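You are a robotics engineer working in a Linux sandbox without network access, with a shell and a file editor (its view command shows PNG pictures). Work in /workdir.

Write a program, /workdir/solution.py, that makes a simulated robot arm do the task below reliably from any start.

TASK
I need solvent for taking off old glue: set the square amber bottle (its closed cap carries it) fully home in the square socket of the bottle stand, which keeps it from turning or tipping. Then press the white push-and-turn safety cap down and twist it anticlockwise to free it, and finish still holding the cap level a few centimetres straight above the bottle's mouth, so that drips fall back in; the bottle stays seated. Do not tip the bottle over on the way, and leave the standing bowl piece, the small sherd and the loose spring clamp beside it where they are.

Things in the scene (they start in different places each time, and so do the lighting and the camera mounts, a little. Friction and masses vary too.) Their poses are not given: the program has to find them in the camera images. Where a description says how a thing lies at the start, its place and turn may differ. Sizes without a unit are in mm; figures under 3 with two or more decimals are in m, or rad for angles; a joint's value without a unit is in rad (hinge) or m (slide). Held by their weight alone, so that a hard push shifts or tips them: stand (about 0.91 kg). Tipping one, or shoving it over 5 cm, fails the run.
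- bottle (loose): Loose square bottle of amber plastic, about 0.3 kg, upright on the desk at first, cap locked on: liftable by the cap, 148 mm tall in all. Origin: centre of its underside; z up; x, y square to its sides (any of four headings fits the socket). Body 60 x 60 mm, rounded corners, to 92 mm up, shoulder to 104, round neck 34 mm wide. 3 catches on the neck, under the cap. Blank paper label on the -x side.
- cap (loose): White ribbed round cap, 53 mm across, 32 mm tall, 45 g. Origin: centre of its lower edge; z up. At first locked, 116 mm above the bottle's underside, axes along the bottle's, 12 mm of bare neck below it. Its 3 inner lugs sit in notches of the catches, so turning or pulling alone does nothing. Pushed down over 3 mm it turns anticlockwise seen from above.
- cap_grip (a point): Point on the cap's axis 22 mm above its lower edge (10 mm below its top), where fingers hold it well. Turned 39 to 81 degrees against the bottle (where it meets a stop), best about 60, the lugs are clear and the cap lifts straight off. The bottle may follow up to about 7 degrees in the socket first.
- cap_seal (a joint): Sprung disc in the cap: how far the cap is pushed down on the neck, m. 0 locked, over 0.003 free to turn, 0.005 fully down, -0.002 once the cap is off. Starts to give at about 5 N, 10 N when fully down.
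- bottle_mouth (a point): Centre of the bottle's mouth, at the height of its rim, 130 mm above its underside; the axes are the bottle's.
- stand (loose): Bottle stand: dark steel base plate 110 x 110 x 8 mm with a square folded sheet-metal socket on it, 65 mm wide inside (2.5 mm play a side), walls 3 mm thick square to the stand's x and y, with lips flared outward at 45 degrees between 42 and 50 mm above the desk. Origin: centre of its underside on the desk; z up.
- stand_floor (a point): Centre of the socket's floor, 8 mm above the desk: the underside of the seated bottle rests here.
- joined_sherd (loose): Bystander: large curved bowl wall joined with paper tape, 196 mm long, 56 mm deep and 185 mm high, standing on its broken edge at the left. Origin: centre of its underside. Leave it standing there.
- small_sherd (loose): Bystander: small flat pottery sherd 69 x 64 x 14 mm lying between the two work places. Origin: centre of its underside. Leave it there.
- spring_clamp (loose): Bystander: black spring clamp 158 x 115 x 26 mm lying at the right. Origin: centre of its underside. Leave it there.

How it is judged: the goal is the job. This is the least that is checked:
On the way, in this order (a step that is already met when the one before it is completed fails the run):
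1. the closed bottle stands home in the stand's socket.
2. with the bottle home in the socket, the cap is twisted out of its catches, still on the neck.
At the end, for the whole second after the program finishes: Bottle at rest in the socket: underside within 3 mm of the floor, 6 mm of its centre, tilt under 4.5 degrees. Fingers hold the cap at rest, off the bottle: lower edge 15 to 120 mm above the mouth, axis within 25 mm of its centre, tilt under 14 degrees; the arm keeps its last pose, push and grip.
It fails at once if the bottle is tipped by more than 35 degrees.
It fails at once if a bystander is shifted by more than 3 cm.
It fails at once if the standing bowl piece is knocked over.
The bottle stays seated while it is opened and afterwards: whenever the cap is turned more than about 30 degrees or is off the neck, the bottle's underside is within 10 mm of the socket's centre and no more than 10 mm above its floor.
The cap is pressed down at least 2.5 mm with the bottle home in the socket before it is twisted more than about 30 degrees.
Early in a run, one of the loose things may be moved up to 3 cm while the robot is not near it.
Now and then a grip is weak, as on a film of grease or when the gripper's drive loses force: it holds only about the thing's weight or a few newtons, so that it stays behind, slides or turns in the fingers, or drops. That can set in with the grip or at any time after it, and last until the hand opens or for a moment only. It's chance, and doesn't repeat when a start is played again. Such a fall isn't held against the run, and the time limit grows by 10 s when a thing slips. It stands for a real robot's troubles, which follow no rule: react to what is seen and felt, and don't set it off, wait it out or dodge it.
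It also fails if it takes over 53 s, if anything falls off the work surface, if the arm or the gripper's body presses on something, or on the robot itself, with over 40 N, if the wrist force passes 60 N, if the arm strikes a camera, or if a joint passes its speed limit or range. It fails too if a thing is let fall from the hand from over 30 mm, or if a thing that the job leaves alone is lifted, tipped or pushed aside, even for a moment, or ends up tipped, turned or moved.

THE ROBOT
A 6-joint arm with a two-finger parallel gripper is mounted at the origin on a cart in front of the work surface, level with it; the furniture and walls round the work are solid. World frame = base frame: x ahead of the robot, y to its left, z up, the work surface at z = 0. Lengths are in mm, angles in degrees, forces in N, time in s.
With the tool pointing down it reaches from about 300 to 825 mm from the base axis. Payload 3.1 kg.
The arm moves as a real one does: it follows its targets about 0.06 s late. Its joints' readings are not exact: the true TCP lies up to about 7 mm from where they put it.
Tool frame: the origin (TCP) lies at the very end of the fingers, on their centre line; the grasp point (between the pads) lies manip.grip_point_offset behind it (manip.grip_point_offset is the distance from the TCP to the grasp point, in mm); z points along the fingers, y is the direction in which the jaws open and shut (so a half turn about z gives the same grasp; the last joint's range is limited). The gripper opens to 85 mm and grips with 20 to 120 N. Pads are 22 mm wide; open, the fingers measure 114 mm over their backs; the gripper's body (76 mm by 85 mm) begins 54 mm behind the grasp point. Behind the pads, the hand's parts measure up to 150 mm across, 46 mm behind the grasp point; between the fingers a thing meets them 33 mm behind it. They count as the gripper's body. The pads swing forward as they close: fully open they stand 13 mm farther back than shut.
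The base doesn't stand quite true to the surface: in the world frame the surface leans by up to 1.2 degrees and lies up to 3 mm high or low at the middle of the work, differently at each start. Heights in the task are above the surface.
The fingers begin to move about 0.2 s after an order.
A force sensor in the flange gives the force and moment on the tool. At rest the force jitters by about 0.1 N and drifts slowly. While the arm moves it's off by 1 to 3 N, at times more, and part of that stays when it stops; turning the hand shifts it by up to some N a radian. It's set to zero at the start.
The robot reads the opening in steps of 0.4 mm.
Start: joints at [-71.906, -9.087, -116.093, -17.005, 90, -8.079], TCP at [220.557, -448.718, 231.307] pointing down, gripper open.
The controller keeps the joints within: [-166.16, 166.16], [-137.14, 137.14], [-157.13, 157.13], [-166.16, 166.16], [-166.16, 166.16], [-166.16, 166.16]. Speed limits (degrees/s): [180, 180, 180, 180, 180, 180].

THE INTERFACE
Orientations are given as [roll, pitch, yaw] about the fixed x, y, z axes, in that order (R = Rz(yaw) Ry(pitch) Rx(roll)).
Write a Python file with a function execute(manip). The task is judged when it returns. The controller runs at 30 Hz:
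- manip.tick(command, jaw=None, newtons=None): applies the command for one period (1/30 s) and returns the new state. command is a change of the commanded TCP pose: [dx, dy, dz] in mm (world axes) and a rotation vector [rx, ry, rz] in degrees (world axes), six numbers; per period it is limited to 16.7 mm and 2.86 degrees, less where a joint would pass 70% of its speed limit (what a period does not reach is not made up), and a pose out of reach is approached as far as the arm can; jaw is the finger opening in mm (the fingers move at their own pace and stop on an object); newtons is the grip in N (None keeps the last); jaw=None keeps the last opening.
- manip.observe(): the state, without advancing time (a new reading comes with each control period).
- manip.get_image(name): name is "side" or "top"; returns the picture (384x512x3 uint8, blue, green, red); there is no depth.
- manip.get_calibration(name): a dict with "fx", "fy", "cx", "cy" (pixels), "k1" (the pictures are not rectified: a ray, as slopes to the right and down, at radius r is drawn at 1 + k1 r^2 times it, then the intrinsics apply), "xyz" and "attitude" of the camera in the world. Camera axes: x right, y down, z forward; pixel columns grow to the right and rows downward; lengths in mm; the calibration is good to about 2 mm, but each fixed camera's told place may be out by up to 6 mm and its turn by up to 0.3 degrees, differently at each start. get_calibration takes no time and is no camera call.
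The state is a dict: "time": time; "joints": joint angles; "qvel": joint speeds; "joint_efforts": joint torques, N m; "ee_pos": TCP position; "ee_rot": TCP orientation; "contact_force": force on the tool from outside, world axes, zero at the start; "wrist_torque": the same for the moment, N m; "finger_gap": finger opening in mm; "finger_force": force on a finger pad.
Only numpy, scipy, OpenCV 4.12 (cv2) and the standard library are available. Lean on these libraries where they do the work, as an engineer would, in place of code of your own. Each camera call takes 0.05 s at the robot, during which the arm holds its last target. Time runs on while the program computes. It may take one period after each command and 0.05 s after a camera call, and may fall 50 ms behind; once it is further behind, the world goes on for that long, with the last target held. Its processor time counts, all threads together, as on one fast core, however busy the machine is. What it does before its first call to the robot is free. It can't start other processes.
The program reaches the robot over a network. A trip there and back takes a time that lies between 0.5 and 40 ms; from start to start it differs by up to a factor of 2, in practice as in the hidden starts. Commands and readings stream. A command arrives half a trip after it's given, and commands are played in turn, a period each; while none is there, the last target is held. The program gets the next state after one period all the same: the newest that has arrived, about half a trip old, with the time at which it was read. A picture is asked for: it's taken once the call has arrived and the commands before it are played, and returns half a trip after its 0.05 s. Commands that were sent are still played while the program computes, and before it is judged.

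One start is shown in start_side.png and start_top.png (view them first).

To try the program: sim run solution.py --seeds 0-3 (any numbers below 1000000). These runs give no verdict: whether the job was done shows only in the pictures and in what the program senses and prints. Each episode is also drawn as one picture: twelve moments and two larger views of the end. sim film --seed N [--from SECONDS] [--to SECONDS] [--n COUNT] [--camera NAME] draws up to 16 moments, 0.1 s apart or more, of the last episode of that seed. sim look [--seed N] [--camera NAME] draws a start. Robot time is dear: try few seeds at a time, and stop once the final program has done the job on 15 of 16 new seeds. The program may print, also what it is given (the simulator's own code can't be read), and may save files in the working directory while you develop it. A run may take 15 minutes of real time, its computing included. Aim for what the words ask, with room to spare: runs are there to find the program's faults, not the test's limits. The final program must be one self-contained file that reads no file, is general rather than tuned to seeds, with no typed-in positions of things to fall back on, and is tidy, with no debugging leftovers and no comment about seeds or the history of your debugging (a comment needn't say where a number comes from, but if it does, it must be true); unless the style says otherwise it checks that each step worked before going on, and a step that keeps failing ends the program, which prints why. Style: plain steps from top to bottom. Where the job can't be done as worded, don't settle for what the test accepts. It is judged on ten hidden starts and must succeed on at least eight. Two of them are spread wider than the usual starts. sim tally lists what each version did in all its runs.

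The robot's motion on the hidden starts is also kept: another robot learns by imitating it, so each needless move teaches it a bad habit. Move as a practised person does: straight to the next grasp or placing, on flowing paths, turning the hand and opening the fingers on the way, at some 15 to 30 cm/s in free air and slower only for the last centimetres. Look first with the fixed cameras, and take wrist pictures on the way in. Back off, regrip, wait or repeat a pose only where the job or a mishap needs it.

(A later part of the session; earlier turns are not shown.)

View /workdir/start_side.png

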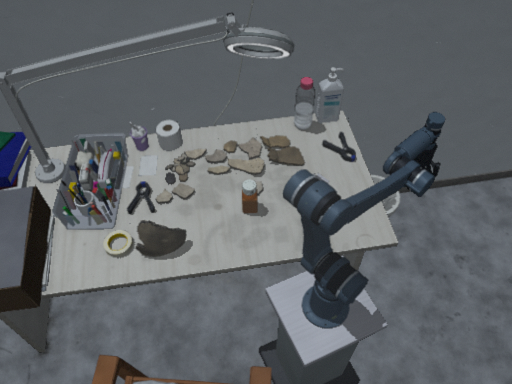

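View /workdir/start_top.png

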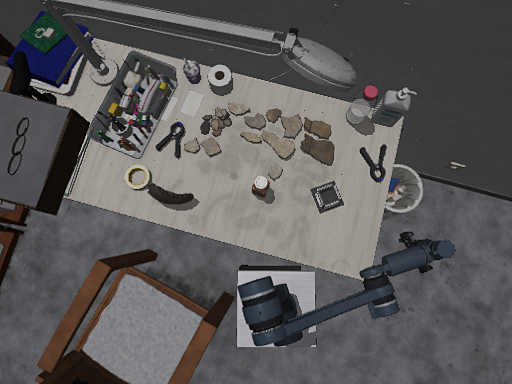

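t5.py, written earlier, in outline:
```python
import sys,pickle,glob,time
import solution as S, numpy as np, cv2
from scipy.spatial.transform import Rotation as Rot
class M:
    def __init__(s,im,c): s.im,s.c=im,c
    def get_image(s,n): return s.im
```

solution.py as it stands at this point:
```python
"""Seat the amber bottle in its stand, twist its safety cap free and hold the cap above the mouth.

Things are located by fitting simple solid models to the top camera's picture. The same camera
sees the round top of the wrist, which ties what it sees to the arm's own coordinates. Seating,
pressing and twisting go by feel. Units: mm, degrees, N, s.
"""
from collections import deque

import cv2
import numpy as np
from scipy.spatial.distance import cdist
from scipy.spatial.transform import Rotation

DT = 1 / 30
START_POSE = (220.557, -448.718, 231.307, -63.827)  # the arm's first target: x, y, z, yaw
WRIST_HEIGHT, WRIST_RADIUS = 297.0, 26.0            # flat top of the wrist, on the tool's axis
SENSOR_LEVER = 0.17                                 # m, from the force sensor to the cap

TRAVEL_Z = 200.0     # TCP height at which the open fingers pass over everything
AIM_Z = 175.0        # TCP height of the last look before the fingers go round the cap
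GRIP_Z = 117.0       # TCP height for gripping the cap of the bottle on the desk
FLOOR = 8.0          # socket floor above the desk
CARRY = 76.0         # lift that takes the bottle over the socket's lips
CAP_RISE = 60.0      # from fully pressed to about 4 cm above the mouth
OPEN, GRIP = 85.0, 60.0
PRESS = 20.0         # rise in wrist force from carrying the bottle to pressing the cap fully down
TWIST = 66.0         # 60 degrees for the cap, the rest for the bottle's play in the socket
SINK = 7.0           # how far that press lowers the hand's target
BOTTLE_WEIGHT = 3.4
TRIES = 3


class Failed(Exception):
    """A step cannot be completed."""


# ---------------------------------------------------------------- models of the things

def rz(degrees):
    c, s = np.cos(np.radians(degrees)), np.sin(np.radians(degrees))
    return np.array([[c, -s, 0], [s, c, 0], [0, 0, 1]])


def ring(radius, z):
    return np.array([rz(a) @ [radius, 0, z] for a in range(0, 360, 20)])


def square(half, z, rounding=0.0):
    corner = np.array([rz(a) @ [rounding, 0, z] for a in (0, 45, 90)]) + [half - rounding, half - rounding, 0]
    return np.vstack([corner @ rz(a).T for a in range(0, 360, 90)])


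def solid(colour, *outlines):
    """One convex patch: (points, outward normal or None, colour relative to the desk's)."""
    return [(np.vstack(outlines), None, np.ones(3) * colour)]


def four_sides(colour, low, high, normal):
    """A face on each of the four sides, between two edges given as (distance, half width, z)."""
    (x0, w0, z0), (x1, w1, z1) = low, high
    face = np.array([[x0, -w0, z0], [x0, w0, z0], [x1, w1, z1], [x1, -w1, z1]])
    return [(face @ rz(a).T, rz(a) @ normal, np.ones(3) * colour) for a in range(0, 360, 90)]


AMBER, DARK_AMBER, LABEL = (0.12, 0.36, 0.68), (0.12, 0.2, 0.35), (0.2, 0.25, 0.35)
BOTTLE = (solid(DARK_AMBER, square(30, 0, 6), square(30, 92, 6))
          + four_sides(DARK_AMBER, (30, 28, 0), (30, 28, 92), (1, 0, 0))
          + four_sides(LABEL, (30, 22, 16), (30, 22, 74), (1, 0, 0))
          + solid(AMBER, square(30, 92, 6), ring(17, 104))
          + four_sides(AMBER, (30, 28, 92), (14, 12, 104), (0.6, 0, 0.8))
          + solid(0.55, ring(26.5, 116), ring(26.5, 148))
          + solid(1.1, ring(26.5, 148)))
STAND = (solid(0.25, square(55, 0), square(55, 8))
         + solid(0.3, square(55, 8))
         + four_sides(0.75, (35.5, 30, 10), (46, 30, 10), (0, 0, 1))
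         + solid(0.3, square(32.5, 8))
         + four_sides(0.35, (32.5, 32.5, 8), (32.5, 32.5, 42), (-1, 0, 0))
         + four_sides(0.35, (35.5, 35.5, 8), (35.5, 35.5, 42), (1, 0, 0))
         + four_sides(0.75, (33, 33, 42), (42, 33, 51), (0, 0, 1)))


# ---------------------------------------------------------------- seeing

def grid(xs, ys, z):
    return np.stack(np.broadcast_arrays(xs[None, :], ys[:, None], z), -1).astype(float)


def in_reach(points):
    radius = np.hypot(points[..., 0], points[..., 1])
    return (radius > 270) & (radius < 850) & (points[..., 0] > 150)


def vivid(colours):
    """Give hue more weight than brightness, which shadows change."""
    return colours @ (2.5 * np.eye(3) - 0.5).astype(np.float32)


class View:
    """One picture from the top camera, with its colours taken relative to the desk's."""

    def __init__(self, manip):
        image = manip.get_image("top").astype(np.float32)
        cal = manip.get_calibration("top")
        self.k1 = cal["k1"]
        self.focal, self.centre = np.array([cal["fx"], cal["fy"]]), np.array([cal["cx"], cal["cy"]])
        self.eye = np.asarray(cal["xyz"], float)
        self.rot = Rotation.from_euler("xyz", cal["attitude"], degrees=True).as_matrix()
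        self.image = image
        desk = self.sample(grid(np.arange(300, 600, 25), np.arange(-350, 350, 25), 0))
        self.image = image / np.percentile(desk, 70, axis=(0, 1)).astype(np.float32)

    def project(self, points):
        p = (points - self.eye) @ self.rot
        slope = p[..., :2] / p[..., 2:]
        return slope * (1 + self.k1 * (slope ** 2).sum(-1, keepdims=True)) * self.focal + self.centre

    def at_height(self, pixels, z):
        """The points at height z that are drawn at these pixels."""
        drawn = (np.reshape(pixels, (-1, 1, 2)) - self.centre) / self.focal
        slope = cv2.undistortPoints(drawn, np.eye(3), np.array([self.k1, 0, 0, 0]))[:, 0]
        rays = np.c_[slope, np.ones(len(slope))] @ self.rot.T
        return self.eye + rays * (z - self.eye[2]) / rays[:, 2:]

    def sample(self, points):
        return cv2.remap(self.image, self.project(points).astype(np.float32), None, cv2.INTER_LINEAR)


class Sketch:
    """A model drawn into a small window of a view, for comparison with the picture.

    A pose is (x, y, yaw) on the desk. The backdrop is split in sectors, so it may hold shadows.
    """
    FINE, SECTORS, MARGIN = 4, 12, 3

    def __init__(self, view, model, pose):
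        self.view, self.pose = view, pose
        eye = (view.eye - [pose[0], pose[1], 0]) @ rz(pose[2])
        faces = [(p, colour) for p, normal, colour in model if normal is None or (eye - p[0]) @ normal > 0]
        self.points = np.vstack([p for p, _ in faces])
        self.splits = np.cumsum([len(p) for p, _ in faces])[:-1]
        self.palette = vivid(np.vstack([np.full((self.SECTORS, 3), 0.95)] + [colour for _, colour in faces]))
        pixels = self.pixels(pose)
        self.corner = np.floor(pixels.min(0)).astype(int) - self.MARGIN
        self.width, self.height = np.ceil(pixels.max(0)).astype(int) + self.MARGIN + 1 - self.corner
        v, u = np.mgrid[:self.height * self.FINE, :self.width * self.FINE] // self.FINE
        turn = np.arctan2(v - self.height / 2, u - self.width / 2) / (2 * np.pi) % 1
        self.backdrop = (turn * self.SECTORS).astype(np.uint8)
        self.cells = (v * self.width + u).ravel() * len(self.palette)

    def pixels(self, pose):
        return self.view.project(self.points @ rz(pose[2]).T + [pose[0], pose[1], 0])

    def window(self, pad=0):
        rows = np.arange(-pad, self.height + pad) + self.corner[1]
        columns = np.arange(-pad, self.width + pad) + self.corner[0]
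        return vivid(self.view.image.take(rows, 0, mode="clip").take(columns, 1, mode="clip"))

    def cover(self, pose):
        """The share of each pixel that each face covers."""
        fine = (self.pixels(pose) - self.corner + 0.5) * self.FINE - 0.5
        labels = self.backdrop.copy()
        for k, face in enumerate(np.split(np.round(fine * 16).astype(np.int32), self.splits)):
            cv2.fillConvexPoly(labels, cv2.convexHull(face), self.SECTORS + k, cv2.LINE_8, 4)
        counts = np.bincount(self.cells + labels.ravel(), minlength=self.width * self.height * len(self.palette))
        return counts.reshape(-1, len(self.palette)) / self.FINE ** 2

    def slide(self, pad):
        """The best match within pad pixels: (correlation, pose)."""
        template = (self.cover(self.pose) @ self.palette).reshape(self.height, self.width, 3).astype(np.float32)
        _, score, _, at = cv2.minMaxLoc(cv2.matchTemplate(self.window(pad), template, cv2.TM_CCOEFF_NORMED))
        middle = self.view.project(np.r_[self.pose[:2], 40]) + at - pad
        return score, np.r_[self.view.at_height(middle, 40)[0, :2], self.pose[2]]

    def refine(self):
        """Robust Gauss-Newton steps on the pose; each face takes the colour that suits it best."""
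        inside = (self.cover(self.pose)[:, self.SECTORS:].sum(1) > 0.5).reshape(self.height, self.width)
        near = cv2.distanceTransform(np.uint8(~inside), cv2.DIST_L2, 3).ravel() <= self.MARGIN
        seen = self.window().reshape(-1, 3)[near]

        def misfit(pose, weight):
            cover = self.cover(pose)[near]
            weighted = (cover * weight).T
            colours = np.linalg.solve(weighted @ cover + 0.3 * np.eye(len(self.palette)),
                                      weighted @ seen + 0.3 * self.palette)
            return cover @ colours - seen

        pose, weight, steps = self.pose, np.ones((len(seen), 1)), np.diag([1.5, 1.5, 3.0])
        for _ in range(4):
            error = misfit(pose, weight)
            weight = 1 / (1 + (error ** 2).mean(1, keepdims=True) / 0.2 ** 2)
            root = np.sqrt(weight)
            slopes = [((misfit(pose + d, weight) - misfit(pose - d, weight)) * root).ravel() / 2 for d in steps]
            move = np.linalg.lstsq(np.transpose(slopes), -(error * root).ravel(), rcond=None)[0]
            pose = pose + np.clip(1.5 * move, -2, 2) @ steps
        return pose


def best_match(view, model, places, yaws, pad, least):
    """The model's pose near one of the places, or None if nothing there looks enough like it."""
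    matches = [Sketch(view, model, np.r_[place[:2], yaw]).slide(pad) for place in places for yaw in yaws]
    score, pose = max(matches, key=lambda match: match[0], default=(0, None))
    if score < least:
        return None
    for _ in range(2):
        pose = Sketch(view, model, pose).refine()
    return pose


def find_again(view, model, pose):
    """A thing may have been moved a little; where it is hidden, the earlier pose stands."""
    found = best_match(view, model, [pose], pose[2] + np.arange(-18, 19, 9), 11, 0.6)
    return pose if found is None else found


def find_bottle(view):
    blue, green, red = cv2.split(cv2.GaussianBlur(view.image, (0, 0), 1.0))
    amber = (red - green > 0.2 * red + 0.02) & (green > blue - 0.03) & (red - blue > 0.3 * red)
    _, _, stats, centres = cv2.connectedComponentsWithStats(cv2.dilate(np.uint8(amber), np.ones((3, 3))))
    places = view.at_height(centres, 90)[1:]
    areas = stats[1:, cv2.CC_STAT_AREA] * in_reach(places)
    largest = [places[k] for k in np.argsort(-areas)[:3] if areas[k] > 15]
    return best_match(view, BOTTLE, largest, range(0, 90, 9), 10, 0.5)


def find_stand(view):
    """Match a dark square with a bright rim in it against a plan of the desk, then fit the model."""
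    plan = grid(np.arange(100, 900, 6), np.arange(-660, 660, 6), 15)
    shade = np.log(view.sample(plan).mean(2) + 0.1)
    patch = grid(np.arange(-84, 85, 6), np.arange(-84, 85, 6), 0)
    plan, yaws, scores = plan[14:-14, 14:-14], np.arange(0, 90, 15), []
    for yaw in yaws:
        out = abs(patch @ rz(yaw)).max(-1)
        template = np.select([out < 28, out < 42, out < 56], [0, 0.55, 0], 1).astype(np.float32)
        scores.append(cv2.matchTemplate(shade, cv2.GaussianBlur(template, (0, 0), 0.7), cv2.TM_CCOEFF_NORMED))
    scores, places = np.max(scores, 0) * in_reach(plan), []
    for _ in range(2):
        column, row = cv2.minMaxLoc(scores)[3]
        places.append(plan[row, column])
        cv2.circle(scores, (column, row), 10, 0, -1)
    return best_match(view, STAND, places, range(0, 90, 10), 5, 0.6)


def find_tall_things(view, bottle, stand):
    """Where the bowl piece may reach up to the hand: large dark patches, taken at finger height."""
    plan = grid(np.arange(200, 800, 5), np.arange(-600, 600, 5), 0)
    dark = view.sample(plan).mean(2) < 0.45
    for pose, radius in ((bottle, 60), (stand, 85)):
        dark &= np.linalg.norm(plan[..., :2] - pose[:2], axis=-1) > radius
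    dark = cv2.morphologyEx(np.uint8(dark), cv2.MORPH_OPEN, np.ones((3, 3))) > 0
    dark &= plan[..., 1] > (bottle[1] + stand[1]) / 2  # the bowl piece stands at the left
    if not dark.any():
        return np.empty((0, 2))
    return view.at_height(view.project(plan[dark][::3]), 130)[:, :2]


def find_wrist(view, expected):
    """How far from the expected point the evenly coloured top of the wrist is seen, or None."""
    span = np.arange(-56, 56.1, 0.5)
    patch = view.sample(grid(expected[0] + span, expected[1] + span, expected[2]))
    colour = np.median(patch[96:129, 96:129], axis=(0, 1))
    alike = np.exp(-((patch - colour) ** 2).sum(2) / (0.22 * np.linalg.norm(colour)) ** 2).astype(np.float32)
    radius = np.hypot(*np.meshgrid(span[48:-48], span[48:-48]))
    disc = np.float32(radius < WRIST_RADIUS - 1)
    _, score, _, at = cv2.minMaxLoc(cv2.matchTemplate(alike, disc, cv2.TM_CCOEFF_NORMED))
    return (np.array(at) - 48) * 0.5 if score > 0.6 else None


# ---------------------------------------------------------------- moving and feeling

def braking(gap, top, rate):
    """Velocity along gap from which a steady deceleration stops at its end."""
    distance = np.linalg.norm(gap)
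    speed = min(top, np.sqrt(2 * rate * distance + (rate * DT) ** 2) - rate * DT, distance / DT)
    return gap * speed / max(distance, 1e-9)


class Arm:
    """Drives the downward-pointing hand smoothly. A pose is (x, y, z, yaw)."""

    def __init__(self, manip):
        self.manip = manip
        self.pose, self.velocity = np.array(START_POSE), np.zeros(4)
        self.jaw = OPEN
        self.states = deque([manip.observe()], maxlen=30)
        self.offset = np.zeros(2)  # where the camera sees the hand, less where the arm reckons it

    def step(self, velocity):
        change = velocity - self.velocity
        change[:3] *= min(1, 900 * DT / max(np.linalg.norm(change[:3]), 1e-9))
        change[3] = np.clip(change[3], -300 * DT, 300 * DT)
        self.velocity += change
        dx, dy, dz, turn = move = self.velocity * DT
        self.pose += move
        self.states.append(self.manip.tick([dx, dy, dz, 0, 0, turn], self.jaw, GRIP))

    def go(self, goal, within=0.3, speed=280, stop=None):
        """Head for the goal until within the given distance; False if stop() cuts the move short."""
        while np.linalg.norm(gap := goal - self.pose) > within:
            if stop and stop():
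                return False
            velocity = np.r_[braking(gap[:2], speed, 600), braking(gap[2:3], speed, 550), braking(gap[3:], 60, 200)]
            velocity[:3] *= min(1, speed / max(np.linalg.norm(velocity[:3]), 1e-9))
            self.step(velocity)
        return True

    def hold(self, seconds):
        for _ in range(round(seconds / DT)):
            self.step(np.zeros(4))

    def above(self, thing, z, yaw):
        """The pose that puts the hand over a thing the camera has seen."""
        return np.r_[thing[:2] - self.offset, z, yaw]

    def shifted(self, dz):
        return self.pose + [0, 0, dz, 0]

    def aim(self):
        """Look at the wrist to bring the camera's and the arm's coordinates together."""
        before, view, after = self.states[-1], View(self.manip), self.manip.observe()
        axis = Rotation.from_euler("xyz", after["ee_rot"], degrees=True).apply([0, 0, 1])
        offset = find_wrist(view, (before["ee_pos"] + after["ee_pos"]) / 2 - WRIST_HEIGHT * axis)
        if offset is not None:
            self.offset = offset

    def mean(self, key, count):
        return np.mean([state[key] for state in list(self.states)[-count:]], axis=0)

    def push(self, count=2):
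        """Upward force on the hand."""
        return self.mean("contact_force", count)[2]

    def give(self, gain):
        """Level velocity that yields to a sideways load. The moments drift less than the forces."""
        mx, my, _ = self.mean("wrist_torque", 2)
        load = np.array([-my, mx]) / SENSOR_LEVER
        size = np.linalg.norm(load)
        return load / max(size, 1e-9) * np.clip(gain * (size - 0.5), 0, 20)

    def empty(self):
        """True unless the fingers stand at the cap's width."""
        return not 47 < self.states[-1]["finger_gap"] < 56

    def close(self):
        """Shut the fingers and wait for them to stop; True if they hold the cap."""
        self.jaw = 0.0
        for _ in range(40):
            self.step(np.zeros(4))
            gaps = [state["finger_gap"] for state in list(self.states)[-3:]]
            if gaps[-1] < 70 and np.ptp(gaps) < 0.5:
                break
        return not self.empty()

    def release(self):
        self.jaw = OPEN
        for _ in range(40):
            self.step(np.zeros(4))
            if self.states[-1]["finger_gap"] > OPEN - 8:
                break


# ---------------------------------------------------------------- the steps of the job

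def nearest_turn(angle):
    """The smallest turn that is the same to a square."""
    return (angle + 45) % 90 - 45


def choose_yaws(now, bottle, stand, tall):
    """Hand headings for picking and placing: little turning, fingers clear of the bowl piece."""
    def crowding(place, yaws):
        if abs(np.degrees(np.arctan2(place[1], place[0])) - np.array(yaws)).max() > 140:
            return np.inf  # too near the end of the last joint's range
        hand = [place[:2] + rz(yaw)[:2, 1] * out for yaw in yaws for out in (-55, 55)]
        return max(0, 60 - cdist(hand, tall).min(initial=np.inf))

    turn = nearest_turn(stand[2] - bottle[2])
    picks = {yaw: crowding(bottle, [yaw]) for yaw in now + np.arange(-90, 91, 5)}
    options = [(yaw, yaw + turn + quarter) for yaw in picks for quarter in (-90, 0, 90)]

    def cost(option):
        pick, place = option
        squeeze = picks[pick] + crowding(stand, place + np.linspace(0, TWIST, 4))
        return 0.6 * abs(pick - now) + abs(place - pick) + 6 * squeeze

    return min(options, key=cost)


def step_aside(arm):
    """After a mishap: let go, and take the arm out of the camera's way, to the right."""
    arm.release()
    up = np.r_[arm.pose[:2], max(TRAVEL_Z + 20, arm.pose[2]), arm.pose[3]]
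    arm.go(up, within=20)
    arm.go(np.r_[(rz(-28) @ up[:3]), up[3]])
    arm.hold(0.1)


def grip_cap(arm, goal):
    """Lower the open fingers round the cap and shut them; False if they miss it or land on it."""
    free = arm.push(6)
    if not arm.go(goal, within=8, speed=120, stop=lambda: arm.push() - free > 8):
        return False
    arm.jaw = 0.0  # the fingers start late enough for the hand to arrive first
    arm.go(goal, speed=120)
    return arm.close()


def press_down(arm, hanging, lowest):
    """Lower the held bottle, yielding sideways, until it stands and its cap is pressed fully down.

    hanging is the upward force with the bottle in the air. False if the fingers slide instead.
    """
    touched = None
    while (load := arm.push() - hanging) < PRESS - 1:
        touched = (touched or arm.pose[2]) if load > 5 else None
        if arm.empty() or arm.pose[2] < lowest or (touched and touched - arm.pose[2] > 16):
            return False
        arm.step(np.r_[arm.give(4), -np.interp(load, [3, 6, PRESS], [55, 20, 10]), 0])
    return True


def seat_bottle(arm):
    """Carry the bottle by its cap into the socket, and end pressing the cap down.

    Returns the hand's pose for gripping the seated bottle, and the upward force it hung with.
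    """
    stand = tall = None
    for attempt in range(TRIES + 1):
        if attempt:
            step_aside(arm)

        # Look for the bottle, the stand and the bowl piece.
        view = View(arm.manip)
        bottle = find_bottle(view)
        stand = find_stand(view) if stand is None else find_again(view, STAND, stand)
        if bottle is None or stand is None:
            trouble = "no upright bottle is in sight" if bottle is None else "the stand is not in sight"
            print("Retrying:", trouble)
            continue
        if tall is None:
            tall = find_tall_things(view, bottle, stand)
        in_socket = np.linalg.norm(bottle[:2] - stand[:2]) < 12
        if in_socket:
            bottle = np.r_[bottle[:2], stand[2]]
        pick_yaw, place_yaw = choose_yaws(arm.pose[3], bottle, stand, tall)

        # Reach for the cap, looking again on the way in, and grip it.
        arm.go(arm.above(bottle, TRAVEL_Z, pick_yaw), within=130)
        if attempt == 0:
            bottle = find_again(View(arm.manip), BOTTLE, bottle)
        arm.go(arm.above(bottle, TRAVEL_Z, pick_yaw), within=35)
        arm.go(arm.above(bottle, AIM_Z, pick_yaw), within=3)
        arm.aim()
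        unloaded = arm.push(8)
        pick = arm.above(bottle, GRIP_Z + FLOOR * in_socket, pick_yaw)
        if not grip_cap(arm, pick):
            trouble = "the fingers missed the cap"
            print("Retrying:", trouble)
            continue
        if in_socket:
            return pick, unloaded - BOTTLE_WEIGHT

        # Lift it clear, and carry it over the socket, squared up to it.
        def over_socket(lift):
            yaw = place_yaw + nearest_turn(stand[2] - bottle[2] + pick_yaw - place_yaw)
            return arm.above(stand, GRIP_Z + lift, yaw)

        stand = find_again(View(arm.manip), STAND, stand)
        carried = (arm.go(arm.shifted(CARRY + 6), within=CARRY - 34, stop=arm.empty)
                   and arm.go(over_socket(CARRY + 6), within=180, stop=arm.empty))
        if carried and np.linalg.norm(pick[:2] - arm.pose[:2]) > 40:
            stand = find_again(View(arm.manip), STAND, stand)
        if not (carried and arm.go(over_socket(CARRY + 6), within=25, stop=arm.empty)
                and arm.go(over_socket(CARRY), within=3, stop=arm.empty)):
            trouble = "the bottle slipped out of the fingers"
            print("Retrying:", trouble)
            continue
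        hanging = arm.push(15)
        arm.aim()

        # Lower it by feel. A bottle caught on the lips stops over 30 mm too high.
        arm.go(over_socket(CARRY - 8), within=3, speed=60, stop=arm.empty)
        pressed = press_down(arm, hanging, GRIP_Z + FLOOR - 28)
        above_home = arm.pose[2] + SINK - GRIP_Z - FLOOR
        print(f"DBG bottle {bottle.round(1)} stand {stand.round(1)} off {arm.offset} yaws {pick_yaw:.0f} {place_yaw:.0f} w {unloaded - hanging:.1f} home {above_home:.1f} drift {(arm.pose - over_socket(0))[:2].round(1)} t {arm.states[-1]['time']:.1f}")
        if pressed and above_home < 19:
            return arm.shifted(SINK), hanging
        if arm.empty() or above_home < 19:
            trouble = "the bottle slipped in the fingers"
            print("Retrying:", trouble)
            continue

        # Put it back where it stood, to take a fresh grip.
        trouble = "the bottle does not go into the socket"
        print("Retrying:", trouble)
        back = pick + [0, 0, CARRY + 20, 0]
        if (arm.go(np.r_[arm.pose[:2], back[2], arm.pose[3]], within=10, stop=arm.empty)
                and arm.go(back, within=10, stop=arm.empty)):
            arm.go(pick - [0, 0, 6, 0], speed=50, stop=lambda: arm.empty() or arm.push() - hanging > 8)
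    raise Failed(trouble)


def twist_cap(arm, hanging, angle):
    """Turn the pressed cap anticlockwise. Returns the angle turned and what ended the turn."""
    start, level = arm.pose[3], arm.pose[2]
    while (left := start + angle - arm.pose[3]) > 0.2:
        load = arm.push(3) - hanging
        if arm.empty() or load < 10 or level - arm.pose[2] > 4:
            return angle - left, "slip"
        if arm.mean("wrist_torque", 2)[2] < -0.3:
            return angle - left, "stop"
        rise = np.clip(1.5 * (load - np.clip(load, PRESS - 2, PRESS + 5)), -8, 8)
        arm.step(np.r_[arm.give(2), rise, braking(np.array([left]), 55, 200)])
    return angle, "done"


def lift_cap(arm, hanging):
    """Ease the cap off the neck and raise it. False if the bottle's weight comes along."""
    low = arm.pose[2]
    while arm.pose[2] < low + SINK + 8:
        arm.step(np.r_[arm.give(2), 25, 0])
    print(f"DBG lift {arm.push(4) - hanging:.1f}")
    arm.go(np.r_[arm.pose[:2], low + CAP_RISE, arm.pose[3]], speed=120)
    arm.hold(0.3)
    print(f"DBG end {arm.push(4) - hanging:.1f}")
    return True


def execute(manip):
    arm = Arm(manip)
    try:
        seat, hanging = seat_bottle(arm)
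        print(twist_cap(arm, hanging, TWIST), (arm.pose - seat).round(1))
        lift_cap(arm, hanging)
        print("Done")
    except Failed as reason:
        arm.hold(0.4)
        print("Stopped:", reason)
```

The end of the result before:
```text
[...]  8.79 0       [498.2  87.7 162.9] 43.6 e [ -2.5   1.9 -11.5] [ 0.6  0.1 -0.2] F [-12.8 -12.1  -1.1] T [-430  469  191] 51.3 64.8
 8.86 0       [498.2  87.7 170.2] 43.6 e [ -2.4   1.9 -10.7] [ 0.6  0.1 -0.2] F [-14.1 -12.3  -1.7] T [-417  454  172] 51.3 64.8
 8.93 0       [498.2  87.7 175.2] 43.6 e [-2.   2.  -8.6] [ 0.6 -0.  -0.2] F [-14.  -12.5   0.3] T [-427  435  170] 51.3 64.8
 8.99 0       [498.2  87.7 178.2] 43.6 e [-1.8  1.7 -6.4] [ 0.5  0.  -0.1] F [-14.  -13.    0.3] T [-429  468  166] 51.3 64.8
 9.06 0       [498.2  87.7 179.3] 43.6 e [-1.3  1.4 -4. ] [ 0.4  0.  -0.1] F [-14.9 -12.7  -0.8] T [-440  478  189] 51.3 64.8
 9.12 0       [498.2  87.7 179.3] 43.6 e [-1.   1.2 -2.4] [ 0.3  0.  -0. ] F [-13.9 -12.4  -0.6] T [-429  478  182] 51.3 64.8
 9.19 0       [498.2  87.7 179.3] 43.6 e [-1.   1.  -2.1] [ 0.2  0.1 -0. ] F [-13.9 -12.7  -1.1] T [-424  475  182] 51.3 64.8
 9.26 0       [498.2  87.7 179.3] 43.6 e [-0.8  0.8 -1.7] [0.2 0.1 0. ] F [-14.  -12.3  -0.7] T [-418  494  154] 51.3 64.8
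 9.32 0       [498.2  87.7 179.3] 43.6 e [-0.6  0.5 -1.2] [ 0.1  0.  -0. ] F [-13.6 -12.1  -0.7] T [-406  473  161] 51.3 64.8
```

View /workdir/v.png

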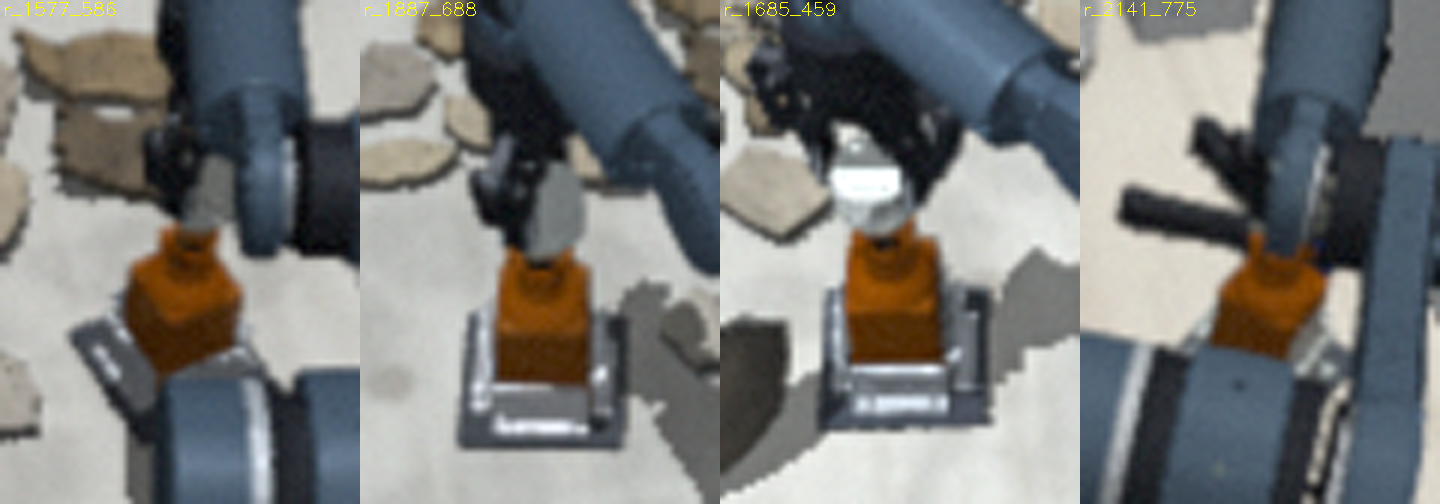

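```bash
cd /workdir; cat > t6.py <<'E'
import sys,pickle
from t5 import *
for f in sys.argv[1:]:
    L,P=pickle.load(open(f,'rb')); print(f)
    for k,(b4,n,im,c,s) in enumerate(P):
        if n!='top': continue
        v=S.View(M(im,c))
        if k==0: b=S.find_bottle(v); st=S.find_stand(v)
        o=''
        for m,p in((S.BOTTLE,b),(S.STAND,st)):
            sc,q=max((S.Sketch(v,m,p+[0,0,y]).slide(11) for y in range(-18,19,9)),key=lambda x:x[0])
            for _ in range(2): q=S.Sketch(v,m,q).refine()
            o+=' %.2f %-22s'%(sc,q-p if sc>.45 else '')
        R=Rot.from_euler('xyz',s['ee_rot'],degrees=True).as_matrix()
        print(' %.2f'%s['time'],o,S.find_wrist(v,b4['ee_pos']-R[:,2]*297),S.find_wrist(v,s['ee_pos']-R[:,2]*297))
E
python3 t6.py data/r_*
```

```text
data/r_1577_586.pkl
 0.05  0.90 [ 0.1 -0.1 -0.3]       0.90 [-0.  0.  0.]          [-1. -5.] [-1. -5.]
 2.17  0.90 [-0.1  0.1 -0. ]       0.58 [21.2 -7.9  0.1]       [-1. -5.] [ -6. -18.]
 2.89  0.15                        0.89 [21.  -8.1 -0. ]       [ 0.5 -6.5] [-0.5 -7. ]
 3.94  0.21                        0.89 [21.  -8.1 -0.1]       [-0.5 -7. ] [-0.5 -7. ]
 4.66  0.13                        0.89 [21.  -8.1 -0. ]       [-0.5 -7. ] [-1.5  4.5]
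 5.51  0.38                        0.42                        [-0.5 -6. ] [-1.5 -3.5]
 10.22  0.38                        0.51 [21.  -8.3 -0.4]       [-1.  -6.5] [-1.  -6.5]
data/r_1685_459.pkl
 0.05  0.84 [ 0.1 -0.1  0. ]       0.83 [ 0.  0. -0.]          [1.  1.5] [1.  1.5]
 0.91  0.84 [ 0.1 -0.1 -0. ]       0.83 [-0.   0.1 -0.1]       [ 0. -1.] [-10.  -10.5]
 1.63  0.23                        0.78 [14.9 10.4 -0.2]       [1. 0.] [ 1.5 -2. ]
 2.68  0.19                        0.78 [14.8 10.5 -0.2]       [2. 0.] [2. 0.]
 4.43  0.22                        0.78 [14.9 10.5 -0.2]       [ 3. -2.] [  0.5 -15.5]
 5.30  0.09                        0.42                        [ 6. -2.] [ 4.5 -5.5]
 9.90  0.09                        0.46 [14.5 10.8  1. ]       [ 6. -2.] [ 6. -2.]
data/r_1887_688.pkl
 0.05  0.93 [ 0.  -0.1  0.1]       0.89 [-0. -0. -0.]          [-0.5  1. ] [-0.5  1. ]
 1.18  0.93 [ 0.1 -0.   0.3]       0.89 [ 0. -0. -0.]          [-1.5 -0.5] [-12.   -9.5]
 1.90  0.30                        0.89 [ 0.  0. -0.]          [ 0. -2.] [-0.5 -2. ]
 2.95  0.23                        0.89 [ 0. -0. -0.]          [ 0.  -2.5] [ 0.  -2.5]
 4.11  0.32                        0.87 [  2.8 -17.1  -0.6]    [ 2. -1.] [  0.5 -17. ]
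 4.89  0.16                        0.33                        [ 3. -3.] [ 2.5 -6.5]
 9.46  0.16                        0.39                        [ 3. -3.] [ 3. -3.]
data/r_2141_775.pkl
 0.05  0.75 [ 0.  -0.  -0.1]       0.88 [ 0.  0. -0.]          [-6.5  9. ] [-6.5  9. ]
 2.83  0.70 [-0.   0.   0.1]       0.77 [ 23.1 -10.1  -0.1]    [-5.  4.] [-8.5 -8.5]
 3.55  0.24                        0.77 [ 23.2 -10.   -0.2]    [-3.5  2. ] [-4.   1.5]
 4.61  0.22                        0.77 [ 23.1 -10.   -0.2]    [-3.5  2.5] [-3.5  2.5]
 6.78  0.29                        0.75 [ 23.2 -10.1  -0.2]    [-7.  5.] [-5.5 18.5]
 7.67  0.29                        0.40                        [-8.5  7. ] [-8.5  8.5]
 12.38  0.29                        0.45                        [-8.   6.5] [-8.5  6.5]
```

```bash
cd /workdir; python3 - <<'E'
s=open('solution.py').read()
head=s[:s.index('# ---------------------------------------------------------------- moving and feeling')]
head=head.replace("mean(2) < 0.45","mean(2) < 0.4").replace("11, 0.6)","11, 0.52)")
a=head.index('TRAVEL_Z = '); b=head.index('# ---------------------------------------------------------------- models')
head=head[:a]+'''TRAVEL_Z = 200.0     # TCP height at which the open fingers pass over everything
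AIM_Z = 175.0        # TCP height of the last look before the fingers go round the cap
GRIP_Z = 117.0       # TCP height for gripping the cap of the bottle on the desk
SEAT_Z = GRIP_Z + 8  # the same for the bottle in the socket
CARRY_Z = 196.0      # TCP height that takes the bottle over the socket's lips
FAST, EASY = 280.0, 150.0  # speeds in free air and on the way in; a picture halts the arm briefly
OPEN, GRIP = 85.0, 60.0
PRESS = 20.0         # rise in upward force from carrying the bottle to pressing the cap fully down
SINK = 8.0           # how far the hand's target goes down for that press
TWIST = 66.0         # 60 degrees for the cap, the rest for the bottle's play in the socket
CAP_RISE = 60.0      # from the seat to a cap about 4 cm above the mouth
TRIES = 4


class Mishap(Exception):
    """A step did not work."""


'''+head[b:]
tail='''# ---------------------------------------------------------------- moving and feeling

def limited(vector, size):
    return vector * min(1, size / max(np.linalg.norm(vector), 1e-9))


def braking(gap, top, rate):
    """Velocity along gap from which a steady deceleration stops at its end."""
    return limited(gap / DT, min(top, np.sqrt(2 * rate * np.linalg.norm(gap) + (rate * DT) ** 2) - rate * DT))


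class Arm:
    """Drives the downward-pointing hand smoothly. A pose is (x, y, z, yaw)."""

    def __init__(self, manip):
        self.manip = manip
        self.pose, self.velocity, self.jaw = np.array(START_POSE), np.zeros(4), OPEN
        self.states = deque([manip.observe()], maxlen=30)
        self.offset = np.zeros(2)  # where the camera sees the hand, less where the arm reckons it
        self.hanging = 0.0         # upward force with the bottle hanging from the hand
        self.idle = np.zeros(3)    # moments with nothing touching

    def step(self, velocity):
        change = velocity - self.velocity
        self.velocity += np.r_[limited(change[:2], 800 * DT), limited(change[2:3], 800 * DT),
                               limited(change[3:], 300 * DT)]
        dx, dy, dz, turn = move = self.velocity * DT
        self.pose = self.pose + move
        self.states.append(self.manip.tick([dx, dy, dz, 0, 0, turn], self.jaw, GRIP))

    def go(self, goal, within=0.3, speed=FAST, check=None):
        """Head for the goal until within the given distance, calling check on the way."""
        while np.linalg.norm(gap := goal - self.pose) > within:
            if check:
                check()
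            linear = np.r_[braking(gap[:2], speed, 550), braking(gap[2:3], speed, 550)]
            self.step(np.r_[limited(linear, speed), braking(gap[3:], 60, 200)])

    def hold(self, seconds):
        for _ in range(round(seconds / DT)):
            self.step(np.zeros(4))

    def above(self, thing, z, yaw):
        """The pose that puts the hand over a thing the camera has seen."""
        return np.r_[thing[:2] - self.offset, z, yaw]

    def at_height(self, z):
        return np.r_[self.pose[:2], z, self.pose[3]]

    def aim(self):
        """Look at the wrist to bring the camera's and the arm's coordinates together."""
        state = self.states[-1]
        axis = Rotation.from_euler("xyz", state["ee_rot"], degrees=True).apply([0, 0, 1])
        offset = find_wrist(View(self.manip), state["ee_pos"] - WRIST_HEIGHT * axis)
        if offset is not None:
            self.offset = offset

    def recent(self, key, count):
        return np.array([state[key] for state in list(self.states)[-count:]])

    def push(self, count=2):
        """Upward force on the hand."""
        return self.recent("contact_force", count)[:, 2].mean()

    def load(self, count=2):
        """Upward force on the hand, counted from carrying the bottle."""
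        return self.push(count) - self.hanging

    def moments(self, count=2):
        return self.recent("wrist_torque", count).mean(0)

    def give(self, gain):
        """Level velocity that yields to a sideways load. The moments drift less than the forces."""
        mx, my, _ = self.moments() - self.idle
        force = np.array([-my, mx]) / SENSOR_LEVER
        return limited(gain * (force - limited(force, 0.7)), 20)

    def holding(self):
        return 47 < self.states[-1]["finger_gap"] < 56

    def check_grip(self):
        if not self.holding():
            raise Mishap("the cap is not between the fingers")

    def close(self):
        self.jaw = 0.0
        for _ in range(45):
            self.step(np.zeros(4))
            gaps = self.recent("finger_gap", 3)
            if gaps[-1] < 70 and np.ptp(gaps) < 0.5:
                break
        self.check_grip()

    def release(self):
        self.jaw = OPEN
        for _ in range(45):
            self.step(np.zeros(4))
            if self.states[-1]["finger_gap"] > OPEN - 8 and not self.velocity.any():
                break


# ---------------------------------------------------------------- seating the bottle

def nearest_turn(angle):
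    """The smallest turn that is the same to a square."""
    return (angle + 45) % 90 - 45


def choose_yaws(now, bottle, stand, tall):
    """Hand headings for picking and placing: little turning, fingers clear of the bowl piece."""
    def crowding(place, yaws):
        if abs(np.degrees(np.arctan2(place[1], place[0])) - np.array(yaws)).max() > 135:
            return np.inf  # too near the end of the last joint's range
        hand = [place[:2] + rz(yaw)[:2, 1] * out for yaw in yaws for out in (-55, 55)]
        return max(0, 60 - cdist(hand, tall).min(initial=np.inf))

    def cost(option):
        pick, place = option
        squeeze = picks[pick] + crowding(stand, place + np.linspace(0, TWIST, 4))
        return 0.6 * abs(pick - now) + abs(place - pick) + 6 * squeeze

    turn = nearest_turn(stand[2] - bottle[2])
    picks = {yaw: crowding(bottle, [yaw]) for yaw in now + np.arange(-90, 91, 5)}
    return min([(yaw, yaw + turn + quarter) for yaw in picks for quarter in (-90, 0, 90)], key=cost)


def grip_cap(arm, goal):
    """Take the open fingers round the cap and shut them."""
    def check_clear():
        if arm.push() - free > 8:
            raise Mishap("the hand came down on something")

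    free = arm.push(6)
    arm.go(goal, within=8, speed=120, check=check_clear)
    arm.jaw = 0.0  # the fingers start late enough for the hand to arrive first
    arm.go(goal, speed=120)
    arm.close()


def press_down(arm, seat_z):
    """Lower the hand, yielding sideways, until the bottle stands and its cap is pressed fully down.

    False if the fingers slide on the cap or lose it instead.
    """
    touched = None
    while (load := arm.load()) < PRESS - 1:
        touched = (touched or arm.pose[2]) if load > 5 else None
        if not arm.holding() or arm.pose[2] < seat_z - 30 or (touched and touched - arm.pose[2] > 16):
            return False
        arm.step(np.r_[arm.give(4), -np.interp(load, [3, 6, PRESS], [55, 20, 10]), 0])
    return True


def put_back(arm, pick):
    """Stand the bottle where it was picked up."""
    arm.go(arm.at_height(CARRY_Z + 15), within=10, check=arm.check_grip)
    arm.go(np.r_[pick[:2], CARRY_Z, pick[3]], within=10, check=arm.check_grip)
    arm.go(np.r_[pick[:2], pick[2] + 35, pick[3]], within=5, check=arm.check_grip)
    while arm.holding() and arm.load() < 7 and arm.pose[2] > pick[2] - 10:
        arm.step(np.array([0, 0, -35, 0]))


def step_aside(arm):
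    """Let go, and swing the arm to the right, out of the camera's way."""
    arm.release()
    up = arm.at_height(TRAVEL_Z + 25)
    arm.go(up, within=20)
    arm.go(np.r_[rz(-25) @ up[:3], up[3]])


class Scene:
    """What is known of the things on the desk."""

    def __init__(self):
        self.bottle = self.stand = self.tall = None

    def survey(self, view):
        self.bottle = find_bottle(view)
        self.stand = find_stand(view) if self.stand is None else find_again(view, STAND, self.stand)
        if self.bottle is None:
            raise Mishap("no upright bottle is in sight")
        if self.stand is None:
            raise Mishap("the stand is not in sight")
        if self.tall is None:
            self.tall = find_tall_things(view, self.bottle, self.stand)

    def bottle_in_socket(self):
        return np.linalg.norm(self.bottle[:2] - self.stand[:2]) < 15


def pick_up(arm, scene, yaw):
    """Reach for the cap, looking again on the way in, and grip it."""
    arm.go(arm.above(scene.bottle, TRAVEL_Z, yaw), within=170)
    arm.go(arm.above(scene.bottle, TRAVEL_Z, yaw), within=130, speed=EASY)
    scene.bottle = find_again(View(arm.manip), BOTTLE, scene.bottle)
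    arm.go(arm.above(scene.bottle, TRAVEL_Z, yaw), within=30, speed=1.3 * EASY)
    arm.go(arm.above(scene.bottle, AIM_Z, yaw), within=3, speed=EASY)
    arm.aim()
    arm.hanging, arm.idle = arm.push(12) - BOTTLE_WEIGHT, arm.moments(6)
    grip_cap(arm, arm.above(scene.bottle, SEAT_Z if scene.bottle_in_socket() else GRIP_Z, yaw))


def carry(arm, scene, yaw):
    """Lift the bottle and bring it over the socket, squared up to it. The stand may have been moved."""
    def over_socket(z):
        return arm.above(scene.stand, z, yaw + nearest_turn(scene.stand[2] + twist_in_hand - yaw))

    twist_in_hand = arm.pose[3] - scene.bottle[2]
    scene.stand = find_again(View(arm.manip), STAND, scene.stand)
    arm.go(arm.at_height(CARRY_Z), within=CARRY_Z - GRIP_Z - 40, speed=200, check=arm.check_grip)
    arm.go(over_socket(CARRY_Z), within=195, check=arm.check_grip)
    arm.go(over_socket(CARRY_Z), within=155, speed=EASY, check=arm.check_grip)
    scene.stand = find_again(View(arm.manip), STAND, scene.stand)
    arm.go(over_socket(CARRY_Z), within=15, speed=1.3 * EASY, check=arm.check_grip)
    arm.go(over_socket(CARRY_Z - 5), within=2, speed=EASY, check=arm.check_grip)
    arm.hanging = arm.push(20)
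    arm.aim()
    arm.go(over_socket(CARRY_Z - 16), within=3, speed=60, check=arm.check_grip)
    arm.idle = arm.moments(6)


def seat_bottle(arm, scene):
    """Carry the bottle by its cap into the socket, and end with the cap pressed down."""
    scene.survey(View(arm.manip))
    pick_yaw, place_yaw = choose_yaws(arm.pose[3], scene.bottle, scene.stand, scene.tall)
    fell_in = scene.bottle_in_socket()
    pick_up(arm, scene, place_yaw if fell_in else pick_yaw)
    pick = arm.pose
    if not fell_in:
        carry(arm, scene, place_yaw)

    if not press_down(arm, SEAT_Z):
        print("The fingers slid on the cap; gripping again.")
        arm.release()
        grip_cap(arm, arm.at_height(SEAT_Z))
        if not press_down(arm, SEAT_Z):
            raise Mishap("the fingers keep sliding on the cap")

    # A bottle caught on the lips stops over 30 mm too high; the desk's lean accounts for less than half that.
    if arm.pose[2] + SINK > SEAT_Z + 19:
        if not fell_in:
            put_back(arm, pick)
        raise Mishap("the bottle does not go home in the socket")


# ---------------------------------------------------------------- taking the cap off

def twist(arm, angle, speed):
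    """Turn the pressed cap anticlockwise. Returns the angle left to turn if the press is lost, or 0."""
    goal, level, idle = arm.pose[3] + angle, arm.pose[2], arm.moments(6)[2]
    while (left := goal - arm.pose[3]) > 0.2:
        load = arm.load(3)
        if not arm.holding() or load < 10 or level - arm.pose[2] > 4:
            return left
        if arm.moments()[2] - idle < -0.4:  # the cap has met its stop: go back to the middle of the free range
            arm.go(arm.pose - [0, 0, 0, min(22, angle - left)])
            break
        rise = np.clip(1.5 * (load - np.clip(load, PRESS - 2, PRESS + 5)), -8, 8)
        arm.step(np.r_[arm.give(2), rise, braking(np.array([left]), speed, 200)])
    return 0


def ease_up(arm, height):
    """Raise the hand slowly until it really is at the height. False if the bottle's weight comes along."""
    while arm.states[-1]["ee_pos"][2] < height:
        arm.step(np.r_[arm.give(1.5), 25, 0])
    if arm.load(3) > BOTTLE_WEIGHT / 2:
        return True
    arm.hold(0.3)
    return arm.load(6) > BOTTLE_WEIGHT / 3


def remove_cap(arm):
    """Twist the pressed cap free and hold it above the mouth."""
    seat_z, last_yaw = arm.pose[2] + SINK, arm.pose[3] + TWIST
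    left, speed = TWIST, 55
    for attempt in range(TRIES):
        if attempt:
            arm.release()
            grip_cap(arm, np.r_[seat_xy, seat_z, last_yaw - left])
            if left and not press_down(arm, seat_z):
                trouble = "the fingers slid while pressing the cap"
                print("Retrying:", trouble)
                continue
        if left:
            left = twist(arm, left, speed)
        seat_xy = arm.pose[:2]
        if left > 10:
            left = min(left + 5, TWIST)
            trouble = "the fingers slipped while twisting the cap"
            print("Retrying:", trouble)
            continue
        left = 0

        # Feel whether the cap is free before a locked one could lift the bottle by more than a few mm.
        if not ease_up(arm, seat_z + 6):
            arm.go(arm.at_height(seat_z), speed=40)
            left, speed = TWIST, 30
            trouble = "the cap is still locked"
            print("Retrying:", trouble)
            continue
        print(f"DBG lift {arm.load(3):.1f} seat {seat_z:.1f} last {last_yaw:.0f}")
        arm.go(arm.at_height(seat_z + CAP_RISE), speed=120)
        arm.hold(0.3)
        print(f"DBG end {arm.load(6):.1f}")
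        if arm.holding():
            return
        trouble = "the cap slipped out of the fingers"
        print("Retrying:", trouble)
    raise Mishap(trouble)


def execute(manip):
    arm, scene = Arm(manip), Scene()
    try:
        for attempt in range(1, TRIES + 1):
            try:
                seat_bottle(arm, scene)
                break
            except Mishap as trouble:
                if attempt == TRIES:
                    raise
                print("Retrying:", trouble)
                step_aside(arm)
        print("The bottle is home in the socket.")
        remove_cap(arm)
        print("The cap is off and held above the mouth.")
    except Mishap as trouble:
        arm.hold(0.5)
        print("Stopped:", trouble)
'''
head=head.replace("TRIES = 4\n","BOTTLE_WEIGHT = 3.0\nTRIES = 4\n")
open('solution.py','w').write(head+tail)
E
cat solution.py rec.py > dev.py; mkdir -p old; mv data/r_* old/; sim run dev.py --seeds 4-9 | grep -v drawn
```

```text
seed 4: ran (11.63 s, 0.19 s of it while the program computed)
  peaks (forces smoothed over 0.04 s; joint_speed as a share of its limit): {'wrist_N': 19.78, 'joint_speed': 0.41}
  printed:
    The bottle is home in the socket.
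    DBG lift 3.7 seat 120.1 last -14
    DBG end 2.5
    The cap is off and held above the mouth.
    r_2086_795
seed 5: ran (18.46 s, 0.34 s of it while the program computed)
  peaks (forces smoothed over 0.04 s; joint_speed as a share of its limit): {'wrist_N': 17.12, 'joint_speed': 0.3}
  printed:
    Retrying: the cap is not between the fingers
    The bottle is home in the socket.
    DBG lift 2.6 seat 117.8 last -12
    DBG end 4.3
    The cap is off and held above the mouth.
    r_1651_466
seed 6: ran (11.92 s, 0.25 s of it while the program computed)
  peaks (forces smoothed over 0.04 s; joint_speed as a share of its limit): {'wrist_N': 16.82, 'joint_speed': 0.47}
  printed:
    The bottle is home in the socket.
    DBG lift 2.8 seat 124.5 last -23
    DBG end 3.0
    The cap is off and held above the mouth.
    r_1952_498
seed 7: ran (13.44 s, 0.27 s of it while the program computed)
  peaks (forces smoothed over 0.04 s; joint_speed as a share of its limit): {'wrist_N': 23.04, 'joint_speed': 0.43}
  printed:
    The bottle is home in the socket.
    DBG lift 1.8 seat 116.8 last 23
    DBG end 2.0
    The cap is off and held above the mouth.
    r_1744_591
seed 8: ran (12.54 s, 0.12 s of it while the program computed)
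  peaks (forces smoothed over 0.04 s; joint_speed as a share of its limit): {'wrist_N': 19.55, 'joint_speed': 0.32}
  printed:
    The bottle is home in the socket.
    DBG lift 4.8 seat 120.4 last 23
    DBG end 2.2
    The cap is off and held above the mouth.
    r_1745_833
seed 9: ran (12.17 s, 0.13 s of it while the program computed)
  peaks (forces smoothed over 0.04 s; joint_speed as a share of its limit): {'wrist_N': 21.18, 'joint_speed': 0.3}
  printed:
    The bottle is home in the socket.
    DBG lift 4.2 seat 123.1 last -0
    DBG end 3.4
    The cap is off and held above the mouth.
    r_1837_808
6 run
```

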